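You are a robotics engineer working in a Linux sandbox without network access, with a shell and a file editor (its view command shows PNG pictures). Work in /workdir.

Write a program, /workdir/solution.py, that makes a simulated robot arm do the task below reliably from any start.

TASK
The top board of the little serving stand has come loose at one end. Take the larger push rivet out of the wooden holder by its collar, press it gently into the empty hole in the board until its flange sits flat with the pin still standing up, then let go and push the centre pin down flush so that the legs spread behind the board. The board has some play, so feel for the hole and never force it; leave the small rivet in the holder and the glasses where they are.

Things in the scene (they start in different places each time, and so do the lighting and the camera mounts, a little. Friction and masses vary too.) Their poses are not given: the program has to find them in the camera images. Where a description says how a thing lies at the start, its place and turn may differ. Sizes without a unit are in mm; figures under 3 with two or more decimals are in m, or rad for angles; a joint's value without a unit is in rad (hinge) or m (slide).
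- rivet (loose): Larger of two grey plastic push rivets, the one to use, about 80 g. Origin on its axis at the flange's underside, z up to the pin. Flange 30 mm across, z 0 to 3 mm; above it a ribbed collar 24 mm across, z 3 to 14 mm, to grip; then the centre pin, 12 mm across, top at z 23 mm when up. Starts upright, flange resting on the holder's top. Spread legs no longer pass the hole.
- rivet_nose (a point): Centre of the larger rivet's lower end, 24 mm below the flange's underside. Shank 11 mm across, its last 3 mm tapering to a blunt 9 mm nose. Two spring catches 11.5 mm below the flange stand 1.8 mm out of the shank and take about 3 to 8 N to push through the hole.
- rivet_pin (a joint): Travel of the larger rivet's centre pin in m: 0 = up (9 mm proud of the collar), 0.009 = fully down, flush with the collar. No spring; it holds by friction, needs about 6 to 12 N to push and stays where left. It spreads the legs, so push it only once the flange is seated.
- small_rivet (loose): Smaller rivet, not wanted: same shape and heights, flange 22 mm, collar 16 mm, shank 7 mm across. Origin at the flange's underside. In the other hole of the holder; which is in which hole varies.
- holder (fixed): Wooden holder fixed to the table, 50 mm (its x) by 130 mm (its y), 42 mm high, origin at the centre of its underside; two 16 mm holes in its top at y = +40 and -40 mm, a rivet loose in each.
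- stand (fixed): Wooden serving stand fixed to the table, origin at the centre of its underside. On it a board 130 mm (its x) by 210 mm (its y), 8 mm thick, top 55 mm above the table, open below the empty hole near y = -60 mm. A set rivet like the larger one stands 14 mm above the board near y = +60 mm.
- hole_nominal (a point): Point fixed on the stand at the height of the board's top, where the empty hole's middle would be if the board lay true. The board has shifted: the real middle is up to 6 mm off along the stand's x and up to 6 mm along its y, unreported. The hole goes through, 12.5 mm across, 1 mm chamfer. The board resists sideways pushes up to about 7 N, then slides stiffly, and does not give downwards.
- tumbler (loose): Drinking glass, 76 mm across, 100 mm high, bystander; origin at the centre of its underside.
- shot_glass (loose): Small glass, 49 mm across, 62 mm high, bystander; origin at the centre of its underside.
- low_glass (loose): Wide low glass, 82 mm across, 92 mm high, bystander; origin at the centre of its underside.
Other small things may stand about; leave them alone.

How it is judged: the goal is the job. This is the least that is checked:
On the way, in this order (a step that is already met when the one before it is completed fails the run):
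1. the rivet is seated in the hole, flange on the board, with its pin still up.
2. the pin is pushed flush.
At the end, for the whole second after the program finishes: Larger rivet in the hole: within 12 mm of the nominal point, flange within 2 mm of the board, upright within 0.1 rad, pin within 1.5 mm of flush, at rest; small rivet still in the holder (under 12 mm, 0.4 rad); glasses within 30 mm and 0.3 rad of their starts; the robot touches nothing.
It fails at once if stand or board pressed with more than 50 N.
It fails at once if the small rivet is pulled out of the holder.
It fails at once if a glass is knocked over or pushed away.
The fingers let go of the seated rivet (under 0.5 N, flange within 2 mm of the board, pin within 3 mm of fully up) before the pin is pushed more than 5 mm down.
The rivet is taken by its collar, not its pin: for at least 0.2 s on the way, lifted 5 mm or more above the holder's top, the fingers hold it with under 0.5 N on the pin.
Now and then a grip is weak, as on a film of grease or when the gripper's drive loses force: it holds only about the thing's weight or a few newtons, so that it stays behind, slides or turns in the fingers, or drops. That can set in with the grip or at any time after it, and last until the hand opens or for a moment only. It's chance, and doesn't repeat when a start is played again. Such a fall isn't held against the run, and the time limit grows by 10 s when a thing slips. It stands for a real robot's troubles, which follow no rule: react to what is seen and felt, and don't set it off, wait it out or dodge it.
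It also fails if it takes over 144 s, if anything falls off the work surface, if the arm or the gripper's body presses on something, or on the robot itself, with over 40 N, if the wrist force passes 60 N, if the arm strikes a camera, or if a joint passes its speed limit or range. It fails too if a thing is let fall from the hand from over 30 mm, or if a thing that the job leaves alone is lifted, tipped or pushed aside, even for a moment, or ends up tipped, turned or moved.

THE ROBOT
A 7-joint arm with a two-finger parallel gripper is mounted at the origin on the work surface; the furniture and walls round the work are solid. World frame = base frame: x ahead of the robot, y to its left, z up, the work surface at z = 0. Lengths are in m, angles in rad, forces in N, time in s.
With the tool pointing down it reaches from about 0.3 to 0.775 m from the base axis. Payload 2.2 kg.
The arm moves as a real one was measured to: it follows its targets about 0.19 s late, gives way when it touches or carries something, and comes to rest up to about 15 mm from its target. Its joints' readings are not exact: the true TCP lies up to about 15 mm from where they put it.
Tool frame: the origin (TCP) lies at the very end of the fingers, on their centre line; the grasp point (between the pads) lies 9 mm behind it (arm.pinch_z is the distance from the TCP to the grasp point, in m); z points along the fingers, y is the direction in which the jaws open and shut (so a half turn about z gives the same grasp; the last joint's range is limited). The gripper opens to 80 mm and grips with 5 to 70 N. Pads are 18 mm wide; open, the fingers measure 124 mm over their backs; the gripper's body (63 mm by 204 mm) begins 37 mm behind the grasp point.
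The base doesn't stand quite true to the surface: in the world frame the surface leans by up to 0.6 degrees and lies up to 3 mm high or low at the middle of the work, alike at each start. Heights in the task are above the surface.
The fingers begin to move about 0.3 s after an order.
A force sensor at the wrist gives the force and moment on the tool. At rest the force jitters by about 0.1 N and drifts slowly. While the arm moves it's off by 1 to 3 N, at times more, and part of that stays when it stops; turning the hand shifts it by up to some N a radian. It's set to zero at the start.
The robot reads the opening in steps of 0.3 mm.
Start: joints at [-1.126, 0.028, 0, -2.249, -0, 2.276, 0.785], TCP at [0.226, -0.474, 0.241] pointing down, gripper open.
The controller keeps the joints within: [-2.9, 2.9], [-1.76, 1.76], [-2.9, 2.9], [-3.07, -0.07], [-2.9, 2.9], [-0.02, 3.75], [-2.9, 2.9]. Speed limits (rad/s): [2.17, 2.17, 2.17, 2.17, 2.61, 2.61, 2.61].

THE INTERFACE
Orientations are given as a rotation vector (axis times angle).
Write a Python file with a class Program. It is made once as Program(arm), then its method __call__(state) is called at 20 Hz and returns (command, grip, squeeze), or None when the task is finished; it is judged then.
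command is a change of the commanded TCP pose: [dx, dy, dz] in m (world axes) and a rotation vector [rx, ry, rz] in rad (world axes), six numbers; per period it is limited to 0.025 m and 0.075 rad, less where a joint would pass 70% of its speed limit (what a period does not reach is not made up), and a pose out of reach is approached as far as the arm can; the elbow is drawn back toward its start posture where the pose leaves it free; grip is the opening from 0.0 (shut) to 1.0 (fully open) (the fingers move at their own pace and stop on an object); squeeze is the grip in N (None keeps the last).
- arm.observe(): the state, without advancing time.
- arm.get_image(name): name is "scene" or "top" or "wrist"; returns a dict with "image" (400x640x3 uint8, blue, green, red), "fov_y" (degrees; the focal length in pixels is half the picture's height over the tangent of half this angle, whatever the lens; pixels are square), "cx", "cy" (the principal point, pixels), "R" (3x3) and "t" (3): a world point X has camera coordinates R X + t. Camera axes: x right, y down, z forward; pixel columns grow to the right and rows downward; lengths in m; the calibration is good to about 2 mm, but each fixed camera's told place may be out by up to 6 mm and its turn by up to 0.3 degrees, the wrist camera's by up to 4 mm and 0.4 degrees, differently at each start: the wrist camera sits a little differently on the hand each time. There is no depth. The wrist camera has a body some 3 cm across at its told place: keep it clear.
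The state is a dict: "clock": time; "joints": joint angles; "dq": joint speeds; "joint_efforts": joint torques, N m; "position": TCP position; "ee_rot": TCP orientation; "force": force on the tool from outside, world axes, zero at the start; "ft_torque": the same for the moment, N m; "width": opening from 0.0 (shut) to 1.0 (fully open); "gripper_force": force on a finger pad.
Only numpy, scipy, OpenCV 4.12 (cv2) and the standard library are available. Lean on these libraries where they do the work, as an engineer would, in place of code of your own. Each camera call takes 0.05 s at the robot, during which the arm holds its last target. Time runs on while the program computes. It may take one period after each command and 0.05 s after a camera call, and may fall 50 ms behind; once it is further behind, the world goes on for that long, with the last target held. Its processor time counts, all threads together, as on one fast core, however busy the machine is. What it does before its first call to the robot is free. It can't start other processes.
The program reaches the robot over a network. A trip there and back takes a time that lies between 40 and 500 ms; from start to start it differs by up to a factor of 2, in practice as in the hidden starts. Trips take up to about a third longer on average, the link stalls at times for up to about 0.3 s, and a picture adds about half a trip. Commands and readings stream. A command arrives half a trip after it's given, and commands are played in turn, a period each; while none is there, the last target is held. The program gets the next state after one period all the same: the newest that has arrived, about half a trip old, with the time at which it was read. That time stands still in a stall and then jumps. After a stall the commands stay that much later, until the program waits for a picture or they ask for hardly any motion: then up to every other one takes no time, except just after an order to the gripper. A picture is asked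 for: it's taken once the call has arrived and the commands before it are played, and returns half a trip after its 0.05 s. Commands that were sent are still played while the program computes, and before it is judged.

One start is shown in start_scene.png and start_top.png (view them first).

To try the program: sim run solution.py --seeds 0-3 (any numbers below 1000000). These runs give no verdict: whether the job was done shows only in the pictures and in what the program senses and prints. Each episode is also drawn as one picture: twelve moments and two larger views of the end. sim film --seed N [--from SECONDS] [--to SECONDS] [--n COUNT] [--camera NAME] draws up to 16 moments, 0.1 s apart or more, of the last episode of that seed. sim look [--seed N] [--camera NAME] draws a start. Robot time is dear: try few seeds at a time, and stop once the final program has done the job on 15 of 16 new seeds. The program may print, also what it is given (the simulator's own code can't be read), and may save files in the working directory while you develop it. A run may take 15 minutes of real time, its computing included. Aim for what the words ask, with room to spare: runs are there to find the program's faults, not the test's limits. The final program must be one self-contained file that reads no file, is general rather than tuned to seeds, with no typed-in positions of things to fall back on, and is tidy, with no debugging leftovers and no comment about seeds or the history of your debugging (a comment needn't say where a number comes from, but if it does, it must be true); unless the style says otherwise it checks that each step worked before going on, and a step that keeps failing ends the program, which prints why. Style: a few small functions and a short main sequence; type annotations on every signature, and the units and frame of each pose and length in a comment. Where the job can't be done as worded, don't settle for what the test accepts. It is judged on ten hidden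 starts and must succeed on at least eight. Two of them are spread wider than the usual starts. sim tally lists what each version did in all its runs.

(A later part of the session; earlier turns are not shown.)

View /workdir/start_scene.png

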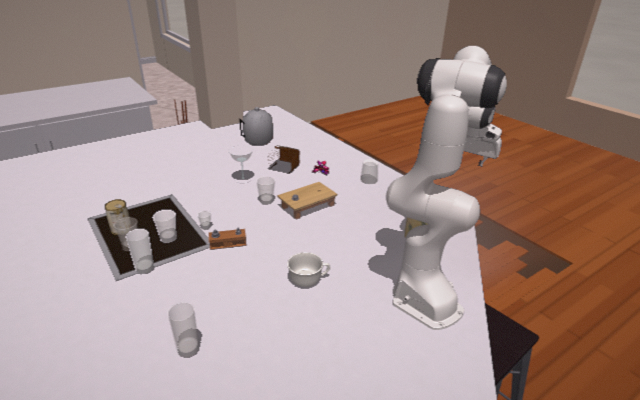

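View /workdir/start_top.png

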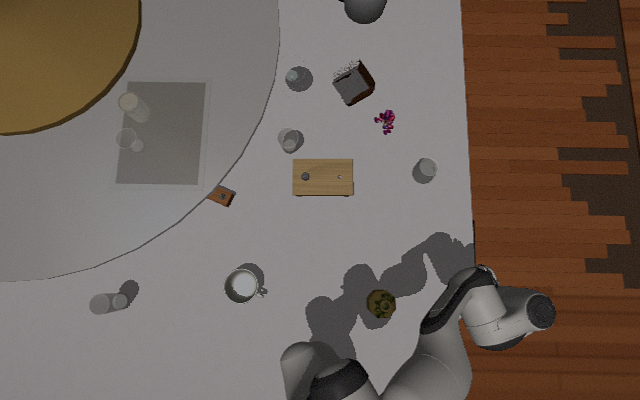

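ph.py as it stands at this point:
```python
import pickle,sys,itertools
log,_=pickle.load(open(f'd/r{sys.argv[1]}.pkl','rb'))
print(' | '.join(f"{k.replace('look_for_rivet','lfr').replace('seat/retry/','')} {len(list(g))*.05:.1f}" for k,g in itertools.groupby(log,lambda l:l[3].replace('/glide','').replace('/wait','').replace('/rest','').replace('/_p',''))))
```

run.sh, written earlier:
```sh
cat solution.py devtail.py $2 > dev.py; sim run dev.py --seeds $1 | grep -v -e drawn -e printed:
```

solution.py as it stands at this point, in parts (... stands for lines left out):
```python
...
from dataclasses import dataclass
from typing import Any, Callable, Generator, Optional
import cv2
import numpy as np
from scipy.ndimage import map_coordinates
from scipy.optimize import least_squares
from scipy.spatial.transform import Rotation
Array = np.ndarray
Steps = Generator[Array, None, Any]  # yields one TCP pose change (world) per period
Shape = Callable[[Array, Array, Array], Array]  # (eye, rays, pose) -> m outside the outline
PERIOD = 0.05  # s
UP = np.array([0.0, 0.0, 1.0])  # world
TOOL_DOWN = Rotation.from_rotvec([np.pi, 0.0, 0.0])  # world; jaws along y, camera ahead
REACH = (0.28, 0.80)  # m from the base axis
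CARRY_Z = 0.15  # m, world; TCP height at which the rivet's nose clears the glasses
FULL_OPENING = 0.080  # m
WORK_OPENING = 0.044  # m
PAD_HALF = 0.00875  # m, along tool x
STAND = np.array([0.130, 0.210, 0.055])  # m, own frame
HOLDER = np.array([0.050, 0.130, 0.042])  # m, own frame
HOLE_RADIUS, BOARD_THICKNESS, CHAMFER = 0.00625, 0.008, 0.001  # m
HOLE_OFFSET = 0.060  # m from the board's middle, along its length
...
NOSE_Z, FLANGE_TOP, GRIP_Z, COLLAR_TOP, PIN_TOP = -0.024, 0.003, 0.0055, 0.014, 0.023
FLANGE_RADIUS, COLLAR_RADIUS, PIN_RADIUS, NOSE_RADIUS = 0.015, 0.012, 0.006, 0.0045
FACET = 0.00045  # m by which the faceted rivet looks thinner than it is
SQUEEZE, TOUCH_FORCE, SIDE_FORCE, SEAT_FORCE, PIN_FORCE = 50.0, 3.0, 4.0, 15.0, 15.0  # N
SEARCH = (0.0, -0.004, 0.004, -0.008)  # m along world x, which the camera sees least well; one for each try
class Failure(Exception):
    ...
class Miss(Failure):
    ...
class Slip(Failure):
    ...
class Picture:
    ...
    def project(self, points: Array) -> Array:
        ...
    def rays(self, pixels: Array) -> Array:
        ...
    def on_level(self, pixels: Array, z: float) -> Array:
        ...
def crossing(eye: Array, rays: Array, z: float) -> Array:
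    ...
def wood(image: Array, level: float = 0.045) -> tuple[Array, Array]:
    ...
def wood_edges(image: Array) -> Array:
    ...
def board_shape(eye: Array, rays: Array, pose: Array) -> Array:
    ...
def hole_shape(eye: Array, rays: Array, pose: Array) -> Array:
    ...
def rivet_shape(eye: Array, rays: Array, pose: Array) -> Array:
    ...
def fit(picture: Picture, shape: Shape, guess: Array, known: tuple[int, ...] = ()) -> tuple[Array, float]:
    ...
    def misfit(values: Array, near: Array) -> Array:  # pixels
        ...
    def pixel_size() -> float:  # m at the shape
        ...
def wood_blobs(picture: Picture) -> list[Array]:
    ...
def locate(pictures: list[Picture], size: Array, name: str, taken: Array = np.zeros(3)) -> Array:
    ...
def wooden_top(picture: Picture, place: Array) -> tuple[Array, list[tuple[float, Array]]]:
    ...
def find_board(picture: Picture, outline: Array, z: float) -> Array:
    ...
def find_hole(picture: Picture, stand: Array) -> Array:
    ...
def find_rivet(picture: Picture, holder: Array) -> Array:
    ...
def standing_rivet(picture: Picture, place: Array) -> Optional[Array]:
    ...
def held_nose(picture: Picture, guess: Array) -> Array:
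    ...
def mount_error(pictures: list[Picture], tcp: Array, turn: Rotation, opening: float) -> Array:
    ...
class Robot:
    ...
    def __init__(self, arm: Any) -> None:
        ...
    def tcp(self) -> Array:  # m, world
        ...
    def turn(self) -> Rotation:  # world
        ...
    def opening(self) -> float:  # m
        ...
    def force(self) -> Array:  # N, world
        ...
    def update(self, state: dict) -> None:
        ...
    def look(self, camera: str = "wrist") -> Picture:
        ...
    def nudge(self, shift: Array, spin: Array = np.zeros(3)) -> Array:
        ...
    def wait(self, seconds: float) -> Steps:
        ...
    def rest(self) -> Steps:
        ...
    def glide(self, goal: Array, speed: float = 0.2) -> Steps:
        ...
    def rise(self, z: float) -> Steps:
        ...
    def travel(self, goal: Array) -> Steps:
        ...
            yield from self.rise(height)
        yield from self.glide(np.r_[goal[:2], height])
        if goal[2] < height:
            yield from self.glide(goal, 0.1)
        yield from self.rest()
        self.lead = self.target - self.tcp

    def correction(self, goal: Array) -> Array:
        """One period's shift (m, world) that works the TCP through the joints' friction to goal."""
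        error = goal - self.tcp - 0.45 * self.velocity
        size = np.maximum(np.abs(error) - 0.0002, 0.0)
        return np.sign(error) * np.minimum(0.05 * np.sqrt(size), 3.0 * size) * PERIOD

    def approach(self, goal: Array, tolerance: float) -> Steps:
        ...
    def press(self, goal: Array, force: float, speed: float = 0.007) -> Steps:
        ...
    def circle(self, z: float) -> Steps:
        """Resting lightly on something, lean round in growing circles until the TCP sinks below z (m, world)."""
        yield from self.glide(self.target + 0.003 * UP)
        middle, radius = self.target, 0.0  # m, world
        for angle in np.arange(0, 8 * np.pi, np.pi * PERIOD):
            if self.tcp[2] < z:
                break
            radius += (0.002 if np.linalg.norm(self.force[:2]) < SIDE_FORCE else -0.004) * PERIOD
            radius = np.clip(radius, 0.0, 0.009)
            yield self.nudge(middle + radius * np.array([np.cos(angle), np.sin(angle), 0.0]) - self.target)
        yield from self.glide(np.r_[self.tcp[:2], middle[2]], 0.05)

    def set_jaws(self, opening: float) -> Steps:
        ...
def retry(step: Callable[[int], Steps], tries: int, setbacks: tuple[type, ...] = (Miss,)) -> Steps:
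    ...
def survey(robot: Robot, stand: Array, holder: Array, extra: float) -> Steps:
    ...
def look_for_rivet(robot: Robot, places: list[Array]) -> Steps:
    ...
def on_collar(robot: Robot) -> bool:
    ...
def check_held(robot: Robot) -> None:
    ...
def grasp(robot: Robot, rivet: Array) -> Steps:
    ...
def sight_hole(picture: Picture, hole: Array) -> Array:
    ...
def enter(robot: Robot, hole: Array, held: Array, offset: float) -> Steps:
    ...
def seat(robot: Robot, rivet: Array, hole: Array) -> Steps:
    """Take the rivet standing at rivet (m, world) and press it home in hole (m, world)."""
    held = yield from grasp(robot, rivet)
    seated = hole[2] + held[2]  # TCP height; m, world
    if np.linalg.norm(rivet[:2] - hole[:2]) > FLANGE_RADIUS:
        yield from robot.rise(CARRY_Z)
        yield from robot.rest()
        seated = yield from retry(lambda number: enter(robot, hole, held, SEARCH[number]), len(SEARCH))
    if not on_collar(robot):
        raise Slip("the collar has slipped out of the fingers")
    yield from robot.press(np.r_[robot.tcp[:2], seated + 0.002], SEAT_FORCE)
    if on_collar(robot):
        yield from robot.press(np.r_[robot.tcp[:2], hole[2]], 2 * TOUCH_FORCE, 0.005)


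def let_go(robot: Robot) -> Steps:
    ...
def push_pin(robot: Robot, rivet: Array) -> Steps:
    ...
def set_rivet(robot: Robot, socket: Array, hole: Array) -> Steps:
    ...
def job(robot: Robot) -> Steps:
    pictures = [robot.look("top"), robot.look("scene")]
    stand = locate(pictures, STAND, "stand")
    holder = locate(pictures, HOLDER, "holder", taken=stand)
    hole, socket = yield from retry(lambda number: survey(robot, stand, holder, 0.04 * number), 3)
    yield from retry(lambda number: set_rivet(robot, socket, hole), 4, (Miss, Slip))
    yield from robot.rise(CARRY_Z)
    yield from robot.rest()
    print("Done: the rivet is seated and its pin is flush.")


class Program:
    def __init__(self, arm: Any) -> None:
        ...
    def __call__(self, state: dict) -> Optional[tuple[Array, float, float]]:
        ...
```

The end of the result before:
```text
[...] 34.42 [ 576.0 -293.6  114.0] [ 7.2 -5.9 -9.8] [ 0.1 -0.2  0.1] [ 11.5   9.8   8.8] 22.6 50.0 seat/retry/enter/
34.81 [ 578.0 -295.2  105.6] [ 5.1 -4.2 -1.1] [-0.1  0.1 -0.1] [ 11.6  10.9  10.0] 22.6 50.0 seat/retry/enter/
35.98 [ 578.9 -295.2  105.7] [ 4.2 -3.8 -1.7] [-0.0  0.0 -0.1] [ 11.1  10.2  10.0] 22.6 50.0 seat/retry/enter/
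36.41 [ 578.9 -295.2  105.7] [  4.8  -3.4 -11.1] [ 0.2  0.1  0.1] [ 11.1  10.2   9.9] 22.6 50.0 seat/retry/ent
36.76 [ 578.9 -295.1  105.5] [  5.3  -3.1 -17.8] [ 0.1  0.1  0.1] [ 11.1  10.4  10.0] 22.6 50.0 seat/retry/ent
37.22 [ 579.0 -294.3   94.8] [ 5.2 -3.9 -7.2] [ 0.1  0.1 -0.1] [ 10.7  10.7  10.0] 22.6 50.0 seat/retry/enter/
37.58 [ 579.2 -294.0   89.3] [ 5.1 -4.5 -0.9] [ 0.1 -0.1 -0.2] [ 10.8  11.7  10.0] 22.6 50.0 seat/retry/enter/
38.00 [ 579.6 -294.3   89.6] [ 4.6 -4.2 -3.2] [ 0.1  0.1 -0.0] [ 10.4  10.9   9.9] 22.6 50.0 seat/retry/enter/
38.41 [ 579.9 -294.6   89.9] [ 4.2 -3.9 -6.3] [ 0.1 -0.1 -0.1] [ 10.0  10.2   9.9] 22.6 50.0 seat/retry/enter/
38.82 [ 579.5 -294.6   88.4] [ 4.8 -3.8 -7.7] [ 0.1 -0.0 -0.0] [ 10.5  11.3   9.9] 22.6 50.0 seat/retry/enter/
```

```bash
cd /workdir; python3 - <<'E'
s=open('solution.py').read()
def rep(a,b):
    global s
    assert s.count(a)==1,a
    s=s.replace(a,b)
def between(a,b,new):
    global s
    s=s[:s.index(a)]+new+s[s.index(b):]
between("    def rise(","    def correction(",'''    def drawn_in(self) -> Array:
        """Target x, y (m, world) that keeps the hand in place as it rises or leans; it tends to swing outward."""
        return self.tcp[:2] * (1 - 0.005 / np.linalg.norm(self.tcp[:2]))

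    def rise(self, z: float) -> Steps:
        """Take the load off the arm, go straight up to z (m, world) and come to rest."""
        yield from self.glide(np.r_[self.drawn_in(), self.tcp[2]], 0.05)
        yield from self.glide(np.r_[self.target[:2], z], 0.07)
        yield from self.rest()

    def travel(self, goal: Array) -> Steps:
        """Go to goal (m, world), over the glasses unless it is straight above, and come to rest."""
        if np.linalg.norm(goal[:2] - self.tcp[:2]) < 0.02 and goal[2] > self.tcp[2]:
            yield from self.rise(goal[2])
            return
        if self.target[2] < CARRY_Z - 0.001:
            yield from self.rise(CARRY_Z)
        yield from self.glide(np.r_[goal[:2], max(goal[2], CARRY_Z)])
        if goal[2] < CARRY_Z:
            yield from self.glide(goal, 0.1)
        yield from self.rest()
        self.lead = self.target - self.tcp

''')
rep("yield from self.glide(self.target + 0.003 * UP)","yield from self.glide(np.r_[self.drawn_in(), self.target[2] + 0.003])")
rep("middle, radius = self.target, 0.0  # m, world","middle, radius = self.target, 0.002  # m, world")
rep('''        yield from robot.rise(CARRY_Z)
        yield from robot.rest()
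''','''        yield from robot.rise(CARRY_Z)
''')
rep('''    yield from robot.rise(CARRY_Z)
    yield from robot.rest()
''','''    yield from robot.rise(hole[2] + 0.06)
''')
open('solution.py','w').write(s)
E
bash run.sh 44 f_missy.py; python3 ph.py 0557; cat solution.py; awk 'length>120' solution.py
```

```text
seed 44: ran (75.04 s, 0.68 s of it while the program computed)
  peaks (forces smoothed over 0.04 s; joint_speed as a share of its limit): {'wrist_N': 20.06, 'joint_speed': 0.22}
      nose-guess [ -0.    0.5 -22.5]
      press t=40.4 [0.2 0.2 6.8] [-1.4  0.8  4.6] w 22.6
      press t=48.3 [ 2.1  1.3 -1. ] [ 1.6 -1.1  1.1] w 22.6
      press t=49.4 [0.4 0.1 4. ] [-0.2  0.3  6. ] w 22.6
      press t=65.0 [-1.7  0.7 22.1] [-0.7  0.8  3.1] w 0.5
      press t=68.8 [ 0.5 -0.1 12.7] [-3.9  2.8 15.2] w 0.5
    Done: the rivet is seated and its pin is flush.
    tag 0557
1 run
travel 9.1 | lfr/travel 2.7 | seat/grasp/approach 4.8 | seat/grasp/set_jaws 1.5 | seat/rise 3.5 | enter/travel 5.5 | enter/approach 3.8 | enter/press 2.8 | enter/circle 4.5 | seat/press 4.5 | let_go 1.7 | let_go/set_jaws 1.2 | lfr/travel/rise 2.7 | push_pin/set_jaws 1.5 | push_pin/approach 5.2 | push_pin/press 6.2 | push_pin 0.7 |  2.1 | wait 0.7 |  0.5
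"""Set the larger push rivet in the stand's board and push its pin flush.

Lengths are in m, angles in rad, forces in N. "World" is the base frame as the
joint readings give it. The wrist camera measures in that same frame, so the
readings' error drops out near the place where a picture is taken.
"""
from dataclasses import dataclass
from typing import Any, Callable, Generator, Optional

import cv2
import numpy as np
from scipy.ndimage import map_coordinates
from scipy.optimize import least_squares
from scipy.spatial.transform import Rotation

Array = np.ndarray
Steps = Generator[Array, None, Any]  # yields one TCP pose change (world) per period
Shape = Callable[[Array, Array, Array], Array]  # (eye, rays, pose) -> m outside the outline

PERIOD = 0.05  # s
UP = np.array([0.0, 0.0, 1.0])  # world
TOOL_DOWN = Rotation.from_rotvec([np.pi, 0.0, 0.0])  # world; jaws along y, camera ahead
REACH = (0.28, 0.80)  # m from the base axis
CARRY_Z = 0.15  # m, world; TCP height at which the rivet's nose clears the glasses
FULL_OPENING = 0.080  # m
WORK_OPENING = 0.044  # m
PAD_HALF = 0.00875  # m, along tool x

STAND = np.array([0.130, 0.210, 0.055])  # m, own frame
HOLDER = np.array([0.050, 0.130, 0.042])  # m, own frame
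HOLE_RADIUS, BOARD_THICKNESS, CHAMFER = 0.00625, 0.008, 0.001  # m
HOLE_OFFSET = 0.060  # m from the board's middle, along its length
# Rivet, in m; heights are along its axis from the flange's underside.
NOSE_Z, FLANGE_TOP, GRIP_Z, COLLAR_TOP, PIN_TOP = -0.024, 0.003, 0.0055, 0.014, 0.023
FLANGE_RADIUS, COLLAR_RADIUS, PIN_RADIUS, NOSE_RADIUS = 0.015, 0.012, 0.006, 0.0045
FACET = 0.00045  # m by which the faceted rivet looks thinner than it is

SQUEEZE, TOUCH_FORCE, SIDE_FORCE, SEAT_FORCE, PIN_FORCE = 50.0, 3.0, 4.0, 15.0, 15.0  # N
SEARCH = (0.0, -0.004, 0.004, -0.008)  # m along world x, which the camera sees least well; one for each try


class Failure(Exception):
    """The job cannot go on; the text says why."""


class Miss(Failure):
    """A step did not work and may be repeated."""


class Slip(Failure):
    """The rivet is not where it should be: let go, find it and take it anew."""


# ---------------------------------------------------------------- seeing

@dataclass
class Picture:
    image: Array  # blue, green, red
    eye: Array  # camera centre; m, world
    matrix: Array  # maps a world direction to homogeneous pixels

    def project(self, points: Array) -> Array:
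        """Pixels of points (m, world)."""
        seen = (points - self.eye) @ self.matrix.T
        return seen[..., :2] / seen[..., 2:]

    def rays(self, pixels: Array) -> Array:
        """World directions through pixels."""
        return np.c_[pixels, np.ones(len(pixels))] @ np.linalg.inv(self.matrix).T

    def on_level(self, pixels: Array, z: float) -> Array:
        """x, y (m, world) of pixels taken to lie at height z (m, world)."""
        return crossing(self.eye, self.rays(pixels), z)


def crossing(eye: Array, rays: Array, z: float) -> Array:
    """x, y (m) where rays from eye (m) pass height z (m), all in one frame."""
    return eye[:2] + rays[:, :2] * (z - eye[2]) / rays[:, 2:]


def wood(image: Array, level: float = 0.045) -> tuple[Array, Array]:
    """Red minus blue with the table as white, and the mask where its share exceeds level."""
    smooth = cv2.GaussianBlur(image.astype(np.float32), (0, 0), 0.8)
    sample = smooth[::4, ::4].reshape(-1, 3)
    grey = sample[np.ptp(sample, axis=1) < 0.25 * sample.max(axis=1)]
    smooth /= np.median(grey[grey[:, 1] >= np.percentile(grey[:, 1], 70)], axis=0)
    warmth = smooth[..., 2] - smooth[..., 0]
    return warmth, (warmth > level * (smooth.sum(axis=2) + 0.5)).astype(np.uint8)


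def wood_edges(image: Array) -> Array:
    """Sub-pixel points on all borders of wood."""
    warmth, mask = wood(image)
    contours, _ = cv2.findContours(mask, cv2.RETR_LIST, cv2.CHAIN_APPROX_NONE)
    points = np.vstack([np.empty((0, 2), int)] + [c[:, 0] for c in contours if len(c) > 20])
    points = points[((points > 3) & (points < np.array(mask.shape[::-1]) - 4)).all(axis=1)]
    slope = np.dstack(np.gradient(cv2.GaussianBlur(mask.astype(np.float32), (0, 0), 2))[::-1])
    inward = slope[points[:, 1], points[:, 0]]
    inward /= np.linalg.norm(inward, axis=1, keepdims=True) + 1e-9
    along = np.arange(-4, 3.1, 0.5)  # pixels
    samples = points[:, None] + along[:, None] * inward[:, None]
    rise = np.diff(map_coordinates(warmth, [samples[..., 1], samples[..., 0]], order=1), axis=1)
    rise = np.maximum(rise - 0.4 * rise.max(axis=1, keepdims=True), 0) + 1e-9
    return points + inward * (rise @ (along[1:] - 0.25) / rise.sum(axis=1))[:, None]


def board_shape(eye: Array, rays: Array, pose: Array) -> Array:
    """Pose: middle of the board's top (m, world), then yaw and two tilts (rad)."""
    turn = Rotation.from_euler("zxy", pose[3:]).as_matrix()
    return (np.abs(crossing((eye - pose[:3]) @ turn, rays @ turn, 0.0)) - STAND[:2] / 2).max(axis=1)


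def hole_shape(eye: Array, rays: Array, pose: Array) -> Array:
    """The clear view through the hole. Pose: its middle on the board's top (m, world)."""
    rims = [crossing(eye - pose, rays, -depth) for depth in (CHAMFER, BOARD_THICKNESS)]
    return np.linalg.norm(rims, axis=2).max(axis=0) - HOLE_RADIUS


def rivet_shape(eye: Array, rays: Array, pose: Array) -> Array:
    """Flange, collar and pin of the upright larger rivet. Pose: its origin (m, world)."""
    gaps = []
    for radius, top in ((FLANGE_RADIUS - FACET, FLANGE_TOP), (COLLAR_RADIUS - FACET, COLLAR_TOP), (PIN_RADIUS, PIN_TOP)):
        start = crossing(eye - pose, rays, 0.0)
        run = crossing(eye - pose, rays, top) - start
        share = np.clip(-(start * run).sum(axis=1) / ((run * run).sum(axis=1) + 1e-15), 0, 1)
        gaps.append(np.linalg.norm(start + share[:, None] * run, axis=1) - radius)
    return np.min(gaps, axis=0)


def fit(picture: Picture, shape: Shape, guess: Array, known: tuple[int, ...] = ()) -> tuple[Array, float]:
    """Fit a shape to the wood's borders, from a guessed pose (m and rad, world) whose known entries stay.

    Returns the pose and the length of outline (m) that lies on it.
    """
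    rays, pose = picture.rays(wood_edges(picture.image)), np.array(guess, float)
    free = np.delete(np.arange(len(pose)), list(known))

    def misfit(values: Array, near: Array) -> Array:  # pixels
        pose[free] = values
        return shape(picture.eye, near, pose) / pixel_size()

    def pixel_size() -> float:  # m at the shape
        return picture.matrix[2] @ (pose[:3] - picture.eye) / np.linalg.norm(np.cross(*picture.matrix[1:]))

    for gate in (0.005, 0.002, 0.0008):  # m
        near = rays[np.abs(shape(picture.eye, rays, pose)) < gate]
        if len(near) < 15:
            return np.array(guess, float), 0.0
        pose[free] = least_squares(misfit, pose[free], args=(near,), loss="cauchy", x_scale=1e-3,
                                   f_scale=0.3 * gate / pixel_size(), max_nfev=25).x
    return pose, float((np.abs(misfit(pose[free], rays)) < 1.2).sum() * pixel_size())


def wood_blobs(picture: Picture) -> list[Array]:
    """Convex outlines (pixels) of the wood-coloured things, cut out at several levels."""
    contours = [c for level in (0.04, 0.08, 0.13)
                for c in cv2.findContours(wood(picture.image, level)[1], cv2.RETR_EXTERNAL, cv2.CHAIN_APPROX_NONE)[0]]
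    return [cv2.convexHull(c).astype(np.float32) for c in contours if 120 < cv2.contourArea(c) < 8000]


def locate(pictures: list[Picture], size: Array, name: str, taken: Array = np.zeros(3)) -> Array:
    """Rough middle of the top (m, world) of the wooden box of this size (m), away from taken (m, world)."""
    corners = (np.indices((2, 2, 2)).reshape(3, -1).T - [0.5, 0.5, 0.0]) * size  # m, own frame
    boxes = [Rotation.from_rotvec(yaw * UP).apply(corners) for yaw in np.linspace(0, np.pi, 18, endpoint=False)]
    best, place = 0.5, None
    for picture in pictures:
        for blob in wood_blobs(picture):
            xy = picture.on_level(np.array([cv2.minAreaRect(blob)[0]]), size[2] / 2)[0]
            if not REACH[0] < np.linalg.norm(xy) < REACH[1] or np.linalg.norm(xy - taken[:2]) < 0.1:
                continue
            for box in boxes:
                outline = cv2.convexHull(picture.project(box + [*xy, 0.0]).astype(np.float32))
                shared = cv2.intersectConvexConvex(blob, outline)[0]
                overlap = shared / (cv2.contourArea(blob) + cv2.contourArea(outline) - shared)
                if overlap > best:
                    best, place = overlap, np.array([*xy, size[2]])
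    if place is None:
        raise Failure(f"the {name} is not to be seen")
    return place


def wooden_top(picture: Picture, place: Array) -> tuple[Array, list[tuple[float, Array]]]:
    """Outline (x, y in m, world) of the wood at place (m, world), and the grey spots
    in it as (diameter in m, middle in m, world), the smallest first."""
    contours, tree = cv2.findContours(wood(picture.image)[1], cv2.RETR_CCOMP, cv2.CHAIN_APPROX_NONE)
    pixel = tuple(picture.project(place))
    outer = [i for i, c in enumerate(contours) if tree[0, i, 3] < 0 and cv2.contourArea(c) > 3000]
    if not outer:
        raise Miss("the wrist camera sees no wood")
    nearest = max(outer, key=lambda i: cv2.pointPolygonTest(contours[i], pixel, True))
    outlines = [picture.on_level(c[:, 0], place[2]).astype(np.float32) for c in contours]
    spots = [(2 * np.sqrt(cv2.contourArea(o) / np.pi), np.array([*o.mean(axis=0), place[2]]))
             for o, link in zip(outlines, tree[0]) if link[3] == nearest]
    return outlines[nearest], sorted((s for s in spots if s[0] > 0.007), key=lambda s: s[0])


def find_board(picture: Picture, outline: Array, z: float) -> Array:
    """The board's pose (m and rad, world) from the wood's outline at height z (m, world)."""
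    corner, margin = outline.min(axis=0) - 0.01, 0.045  # m; eroding by the margin sheds whatever adjoins it
    sheet = cv2.fillPoly(np.zeros((700, 700), np.uint8), [((outline - corner) * 1000).astype(np.int32)], 1)
    core = np.argwhere(cv2.distanceTransform(sheet, cv2.DIST_L2, 5) > margin * 1000)[:, ::-1] / 1000 + corner
    if len(core) < 1000:
        raise Miss("the wood under the camera is too small for the board")
    middle, sides, angle = cv2.minAreaRect(core.astype(np.float32))
    yaw = np.radians(angle) + (np.pi / 2 if sides[0] > sides[1] else 0.0)
    guess = picture.eye + (np.array([*middle, z]) - picture.eye) * STAND[1] / (max(sides) + 2 * margin)
    board, length = fit(picture, board_shape, np.r_[guess, yaw, 0.0, 0.0])
    if length < 0.3 or np.abs(board[4:]).max() > 0.08:
        raise Miss("the board's edges are not recognised")
    return board


def find_hole(picture: Picture, stand: Array) -> Array:
    """Middle of the empty hole on the board's top (m, world), given the stand's rough place (m, world)."""
    outline, spots = wooden_top(picture, stand)
    board = find_board(picture, outline, stand[2])
    turn = Rotation.from_euler("zxy", board[3:]).as_matrix()
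    for diameter, middle in spots:
        x, y = crossing((picture.eye - board[:3]) @ turn, np.array([middle - picture.eye]) @ turn, 0.0)[0]
        if diameter < 0.02 and np.hypot(x, abs(y) - HOLE_OFFSET) < 0.015:
            return board[:3] + turn @ [x, y, 0.0]
    raise Miss("no empty hole is to be seen in the board")


def find_rivet(picture: Picture, holder: Array) -> Array:
    """Origin (m, world) of the larger rivet, given the holder's rough place (m, world)."""
    spots = [middle for _, middle in wooden_top(picture, holder)[1] if np.linalg.norm(middle - holder) < 0.075]
    rivet = standing_rivet(picture, spots[-1]) if len(spots) >= 2 else None
    if rivet is None:
        raise Miss("the two rivets are not recognised in the holder")
    return rivet


def standing_rivet(picture: Picture, place: Array) -> Optional[Array]:
    """Origin (m, world) of the larger rivet if it stands at, or on its catches above, place (m, world)."""
    rivet, length = max((fit(picture, rivet_shape, place + up * UP) for up in (0.0, 0.011)), key=lambda f: f[1])
    return rivet if length > 0.045 and np.linalg.norm(rivet - place) < 0.025 else None


def held_nose(picture: Picture, guess: Array) -> Array:
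    """The nose (m, world) of the held rivet, whose origin was gripped at guess (m, world).

    The flange's front shows how far the rivet has slid, the nose peeping out under it how far it has swung.
    """
    fits = [fit(picture, rivet_shape, guess - slid * UP, known=(0,)) for slid in np.arange(0, 0.02, 0.006)]
    rivet, length = max(fits, key=lambda f: f[1])
    if length < 0.012:
        raise Miss("the rivet is not recognised between the fingers")
    ahead, aside = np.meshgrid(np.arange(-0.004, 0.016, 0.0002), np.linspace(-0.0025, 0.0025, 11))  # m, world
    lanes = picture.project(rivet + np.dstack([ahead, aside, np.full_like(ahead, NOSE_Z)])).round().astype(int)
    front = ahead[0, wood(picture.image)[1][lanes[..., 1], lanes[..., 0]].argmax(axis=1).max()]
    return rivet + [front - (NOSE_RADIUS - FACET), 0.0, NOSE_Z]


def mount_error(pictures: list[Picture], tcp: Array, turn: Rotation, opening: float) -> Array:
    """True minus told place of the wrist camera (m, tool frame), from the dark pads' front inner corners.

    tcp (m) and turn, both in the world, belong to the last picture; all share the opening (m).
    Only the pads are dark in every picture.
    """
    picture = pictures[-1]
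    shade = np.log(np.max([p.image[..., 2] for p in pictures], axis=0).astype(np.float32) + 10)
    corners = tcp + turn.apply([[PAD_HALF, side * opening / 2, 0.0] for side in (-1, 1)])
    half, search, found = 7, 30, []  # pixels
    for (u, v), pad in zip(picture.project(corners).astype(int), (slice(0, half), slice(half, None))):
        pattern = np.ones((2 * half, 2 * half), np.float32)
        pattern[half:, pad] = 0
        window = shade[v - search - half:v + search + half, u - search - half:u + search + half]
        at = cv2.minMaxLoc(cv2.matchTemplate(window, pattern, cv2.TM_CCOEFF))[3]
< truncated lines 282-289 >
...----------------------------- moving

class Robot:
    """The arm's readings, its commanded pose and the basic motions."""

    def __init__(self, arm: Any) -> None:
        self.arm = arm
        self.state = arm.observe()
        self.target = self.tcp  # commanded TCP; m, world
        self.target_turn = self.turn  # commanded orientation, world
        self.opening_order = FULL_OPENING  # m
        self.mount = np.zeros(3)  # correction of the wrist camera's place; m, tool frame
        self.lead = np.zeros(3)  # target minus TCP when the arm comes down against its friction; m, world
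        self.velocity = np.zeros(3)  # m/s, world
        self.raw_force = np.zeros(3)  # N, world, smoothed
        self.tare = np.zeros(3)  # N, world

    @property
    def tcp(self) -> Array:  # m, world
        return np.array(self.state["position"], float)

    @property
    def turn(self) -> Rotation:  # world
        return Rotation.from_rotvec(self.state["ee_rot"])

    @property
    def opening(self) -> float:  # m
        return self.state["width"] * FULL_OPENING

    @property
    def force(self) -> Array:  # N, world
        return self.raw_force - self.tare

    def update(self, state: dict) -> None:
        elapsed = state["clock"] - self.state["clock"]
        if elapsed > 0.01:
            self.velocity += 0.5 * ((state["position"] - self.tcp) / elapsed - self.velocity)
            self.raw_force += 0.5 * (state["force"] - self.raw_force)
            self.state = state

    def look(self, camera: str = "wrist") -> Picture:
        shot = self.arm.get_image(camera)
        self.update(self.arm.observe())
        focal = shot["image"].shape[0] / 2 / np.tan(np.radians(shot["fov_y"]) / 2)  # pixels
        lens = np.array([[focal, 0, shot["cx"]], [0, focal, shot["cy"]], [0, 0, 1]])
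        eye = -shot["R"].T @ shot["t"] + (self.turn.apply(self.mount) if camera == "wrist" else 0.0)
        return Picture(shot["image"], eye, lens @ shot["R"])

    def nudge(self, shift: Array, spin: Array = np.zeros(3)) -> Array:
        """One period's command: shift (m) and spin (rad), both in the world."""
        self.target = self.target + shift
        return np.r_[shift, spin]

    def wait(self, seconds: float) -> Steps:
        for _ in range(round(seconds / PERIOD)):
            yield np.zeros(6)

    def rest(self) -> Steps:
        """Wait until the commands under way are played and the arm stands still."""
        yield from self.wait(0.7)
        for _ in range(40):
            if np.linalg.norm(self.velocity) < 0.002:
                break
            yield np.zeros(6)

    def glide(self, goal: Array, speed: float = 0.2) -> Steps:
        """Lead the target to goal (m, world) at a mean speed in m/s, the tool pointing down."""
        way, spin = goal - self.target, (TOOL_DOWN * self.target_turn.inv()).as_rotvec()
        seconds = 0.4 + max(np.linalg.norm(way) / speed, np.linalg.norm(spin) / 0.6)
        self.target_turn = TOOL_DOWN
        for share in np.diff(-np.cos(np.linspace(0, np.pi, round(seconds / PERIOD) + 1)) / 2):
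            yield self.nudge(share * way, share * spin)

    def drawn_in(self) -> Array:
        """Target x, y (m, world) that keeps the hand in place as it rises or leans; it tends to swing outward."""
        return self.tcp[:2] * (1 - 0.005 / np.linalg.norm(self.tcp[:2]))

    def rise(self, z: float) -> Steps:
        """Take the load off the arm, go straight up to z (m, world) and come to rest."""
        yield from self.glide(np.r_[self.drawn_in(), self.tcp[2]], 0.05)
        yield from self.glide(np.r_[self.target[:2], z], 0.07)
        yield from self.rest()

    def travel(self, goal: Array) -> Steps:
        """Go to goal (m, world), over the glasses unless it is straight above, and come to rest."""
        if np.linalg.norm(goal[:2] - self.tcp[:2]) < 0.02 and goal[2] > self.tcp[2]:
            yield from self.rise(goal[2])
            return
        if self.target[2] < CARRY_Z - 0.001:
            yield from self.rise(CARRY_Z)
        yield from self.glide(np.r_[goal[:2], max(goal[2], CARRY_Z)])
        if goal[2] < CARRY_Z:
            yield from self.glide(goal, 0.1)
        yield from self.rest()
        self.lead = self.target - self.tcp

    def correction(self, goal: Array) -> Array:
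        """One period's shift (m, world) that works the TCP through the joints' friction to goal."""
        error = goal - self.tcp - 0.45 * self.velocity
        size = np.maximum(np.abs(error) - 0.0002, 0.0)
        return np.sign(error) * np.minimum(0.05 * np.sqrt(size), 3.0 * size) * PERIOD

    def approach(self, goal: Array, tolerance: float) -> Steps:
        """Bring the TCP down to within tolerance (m) of the nearby goal (m, world), touching nothing."""
        self.tare = self.raw_force.copy()
        yield from self.glide(goal + self.lead, 0.035)
        yield from self.wait(0.6)
        for _ in range(140):
            if self.force[2] > 2 * TOUCH_FORCE:
                raise Miss("the hand met something on its way down")
            error = (goal - self.tcp) * [1, 1, 0.7]
            if np.abs(error).max() < tolerance and np.linalg.norm(self.velocity) < 0.002:
                break
            yield self.nudge(self.correction(goal))
        if np.abs(error).max() > 0.003:
            raise Miss("the arm does not reach its goal")
        self.lead, self.tare = self.target - self.tcp, self.raw_force.copy()

    def press(self, goal: Array, force: float, speed: float = 0.007) -> Steps:
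        """Go down at speed (m/s) until goal (m, world) is reached or the force (N) is met.

        In free air the TCP is held over the goal; in contact it gives way sideways.
        Stops early if the fingers lose what they hold.
        """
        opening = self.opening
        for _ in range(300):
            if self.force[2] > force or self.tcp[2] < goal[2] or self.opening < opening - 0.005:
                return
            sideways = self.force[:2]
            if np.linalg.norm(sideways) > 1.2:
                shift = np.clip(0.0012 * sideways, -0.005, 0.005) * PERIOD
                goal = np.r_[self.tcp[:2], goal[2]]
            else:
                shift = self.correction(goal)[:2]
            yield self.nudge(np.r_[shift, -speed * PERIOD])

    def circle(self, z: float) -> Steps:
        """Resting lightly on something, lean round in growing circles until the TCP sinks below z (m, world)."""
        yield from self.glide(np.r_[self.drawn_in(), self.target[2] + 0.003])
        middle, radius = self.target, 0.002  # m, world
        for angle in np.arange(0, 8 * np.pi, np.pi * PERIOD):
            if self.tcp[2] < z:
                break
            radius += (0.002 if np.linalg.norm(self.force[:2]) < SIDE_FORCE else -0.004) * PERIOD
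            radius = np.clip(radius, 0.0, 0.009)
            yield self.nudge(middle + radius * np.array([np.cos(angle), np.sin(angle), 0.0]) - self.target)
        yield from self.glide(np.r_[self.tcp[:2], middle[2]], 0.05)

    def set_jaws(self, opening: float) -> Steps:
        """Order an opening (m) and wait until the fingers have moved and stopped."""
        self.opening_order, start = opening, self.opening
        for _ in range(10):
            before, clock = self.opening, self.state["clock"]
            yield from self.wait(0.3)
            moved = abs(self.opening - start) > 0.002 and self.state["clock"] - clock > 0.15
            if abs(self.opening - opening) < 0.001 or (moved and abs(self.opening - before) < 0.0004):
                return


# ---------------------------------------------------------------- the job

def retry(step: Callable[[int], Steps], tries: int, setbacks: tuple[type, ...] = (Miss,)) -> Steps:
    """Run step(number of the try) until it works, and return its result."""
    for number in range(tries):
        try:
            return (yield from step(number))
        except setbacks as why:
            print(f"Try {number + 1} of {tries}: {why}.")
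            reason = str(why)
    raise Failure(reason)


def survey(robot: Robot, stand: Array, holder: Array, extra: float) -> Steps:
    """From the rough places (m, world), looking from extra (m) higher up, return the hole's
    middle and the larger rivet's origin (m, world). Corrects the wrist camera's place."""
    robot.mount = np.zeros(3)
    pictures = [robot.look()]
    for view in (stand + [-0.010, 0.0, 0.215], holder + [-0.010, 0.0, 0.14]):  # TCP; m, world
        yield from robot.travel(view + extra * UP)
        pictures.append(robot.look())
    robot.mount = mount_error(pictures, robot.tcp, robot.turn, robot.opening)
    for picture in pictures[1:]:
        picture.eye += robot.turn.apply(robot.mount)
    return find_hole(pictures[1], stand), find_rivet(pictures[2], holder)


def look_for_rivet(robot: Robot, places: list[Array]) -> Steps:
    """Hover over the places (m, world), nearest first. Returns the standing rivet's origin (m, world)."""
    for place in sorted(places, key=lambda p: np.linalg.norm(p - robot.tcp)):
        yield from robot.travel(place + 0.05 * UP)
        rivet = standing_rivet(robot.look(), place)
        if rivet is not None:
            return rivet
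    raise Miss("the rivet stands neither in the holder nor in the board")


def on_collar(robot: Robot) -> bool:
    return -0.005 < robot.opening - 2 * COLLAR_RADIUS < 0.002  # m; the pads give a little


def check_held(robot: Robot) -> None:
    if robot.opening < PIN_RADIUS:  # not even the pin is between the fingers
        raise Slip("the rivet has slipped out of the fingers")


def grasp(robot: Robot, rivet: Array) -> Steps:
    """Close on the collar of the rivet at rivet (m, world). Returns its origin (m, tool frame)."""
    yield from robot.approach(rivet + GRIP_Z * UP, 0.001)
    yield from robot.set_jaws(0.0)
    if not on_collar(robot):
        raise Slip("the fingers did not close on the collar")
    return robot.turn.inv().apply(rivet - robot.tcp)


def sight_hole(picture: Picture, hole: Array) -> Array:
    """The hole's middle (m, world) as seen from close by."""
    hole, length = fit(picture, hole_shape, hole, known=(2,))
    if length < 0.012:
        raise Miss("the hole is not recognised from close by")
    return hole


def enter(robot: Robot, hole: Array, held: Array, offset: float) -> Steps:
    """Put the rivet's nose into hole (m, world), aiming offset (m) further along world x.

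    held is the rivet's origin as gripped (m, tool frame). Returns the TCP's height
    (m, world) at which the flange will be down.
    """
    check_held(robot)
    yield from robot.travel(hole + 0.07 * UP)
    picture = robot.look()
    check_held(robot)
    to_tcp = robot.tcp - held_nose(picture, robot.tcp + robot.turn.apply(held))  # m, world
    hole = sight_hole(picture, hole)
    yield from robot.approach(hole + to_tcp + 0.021 * UP, 0.0015)
    picture = robot.look()
    check_held(robot)
    mouth = sight_hole(picture, hole) + to_tcp + [offset, 0.0, 0.0]  # TCP with the nose at the hole; m, world
    yield from robot.approach(mouth + 0.005 * UP, 0.0007)
    check_held(robot)
    yield from robot.press(mouth - 0.007 * UP, 1.5 * TOUCH_FORCE)
    check_held(robot)
    inside = mouth[2] - 0.006  # m, world
    if robot.tcp[2] > inside:
        yield from robot.circle(inside)
    if robot.tcp[2] > inside:
        raise Miss("the nose met the board beside the hole")
    return mouth[2] + NOSE_Z


def seat(robot: Robot, rivet: Array, hole: Array) -> Steps:
    """Take the rivet standing at rivet (m, world) and press it home in hole (m, world)."""
    held = yield from grasp(robot, rivet)
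    seated = hole[2] + held[2]  # TCP height; m, world
    if np.linalg.norm(rivet[:2] - hole[:2]) > FLANGE_RADIUS:
        yield from robot.rise(CARRY_Z)
        seated = yield from retry(lambda number: enter(robot, hole, held, SEARCH[number]), len(SEARCH))
    if not on_collar(robot):
        raise Slip("the collar has slipped out of the fingers")
    yield from robot.press(np.r_[robot.tcp[:2], seated + 0.002], SEAT_FORCE)
    if on_collar(robot):
        yield from robot.press(np.r_[robot.tcp[:2], hole[2]], 2 * TOUCH_FORCE, 0.005)


def let_go(robot: Robot) -> Steps:
    """Take the load off the arm and open the fingers."""
    yield from robot.rest()
    yield from robot.glide(robot.tcp, 0.03)
    yield from robot.set_jaws(WORK_OPENING)


def push_pin(robot: Robot, rivet: Array) -> Steps:
    """With shut fingertips, push in the pin of the rivet seated at rivet (m, world)."""
    yield from robot.set_jaws(0.0)
    yield from robot.approach(rivet + (PIN_TOP + 0.005) * UP, 0.0015)
    yield from robot.press(rivet, TOUCH_FORCE)
    touch = robot.tcp[2] - rivet[2]  # m above the board
    if touch > PIN_TOP + 0.002:
        raise Slip("the pin stands too high for a seated rivet")
    flush = max(touch - (PIN_TOP - COLLAR_TOP) + 0.0005, COLLAR_TOP - 0.001)  # m above the board, at most
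    for force in (PIN_FORCE, 1.6 * PIN_FORCE):
        yield from robot.press(np.r_[robot.tcp[:2], rivet[2]], force)
        yield from robot.rest()
        if robot.tcp[2] - rivet[2] < flush:
            return
    raise Failure("the pin does not go down flush")


def set_rivet(robot: Robot, socket: Array, hole: Array) -> Steps:
    """One try at the job, from wherever the rivet stands: its socket in the holder or the hole (m, world)."""
    if robot.opening_order == 0.0:
        yield from let_go(robot)
    robot.opening_order = WORK_OPENING
    rivet = yield from look_for_rivet(robot, [socket, hole])
    yield from seat(robot, rivet, hole)
    yield from let_go(robot)
    rivet = yield from look_for_rivet(robot, [np.r_[robot.tcp[:2], hole[2]]])
    if rivet[2] > hole[2] + 0.003:
        raise Slip("the flange is not down on the board")
    yield from push_pin(robot, np.r_[rivet[:2], hole[2]])


def job(robot: Robot) -> Steps:
    pictures = [robot.look("top"), robot.look("scene")]
    stand = locate(pictures, STAND, "stand")
    holder = locate(pictures, HOLDER, "holder", taken=stand)
    hole, socket = yield from retry(lambda number: survey(robot, stand, holder, 0.04 * number), 3)
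    yield from retry(lambda number: set_rivet(robot, socket, hole), 4, (Miss, Slip))
    yield from robot.rise(hole[2] + 0.06)
    print("Done: the rivet is seated and its pin is flush.")


class Program:
    def __init__(self, arm: Any) -> None:
        self.robot = Robot(arm)
        self.steps = job(self.robot)

    def __call__(self, state: dict) -> Optional[tuple[Array, float, float]]:
        self.robot.update(state)
        try:
            return next(self.steps), self.robot.opening_order / FULL_OPENING, SQUEEZE
        except StopIteration:
            return None
        except Failure as why:
            print(f"Stopped: {why}.")
            return None
    for radius, top in ((FLANGE_RADIUS - FACET, FLANGE_TOP), (COLLAR_RADIUS - FACET, COLLAR_TOP), (PIN_RADIUS, PIN_TOP)):
```

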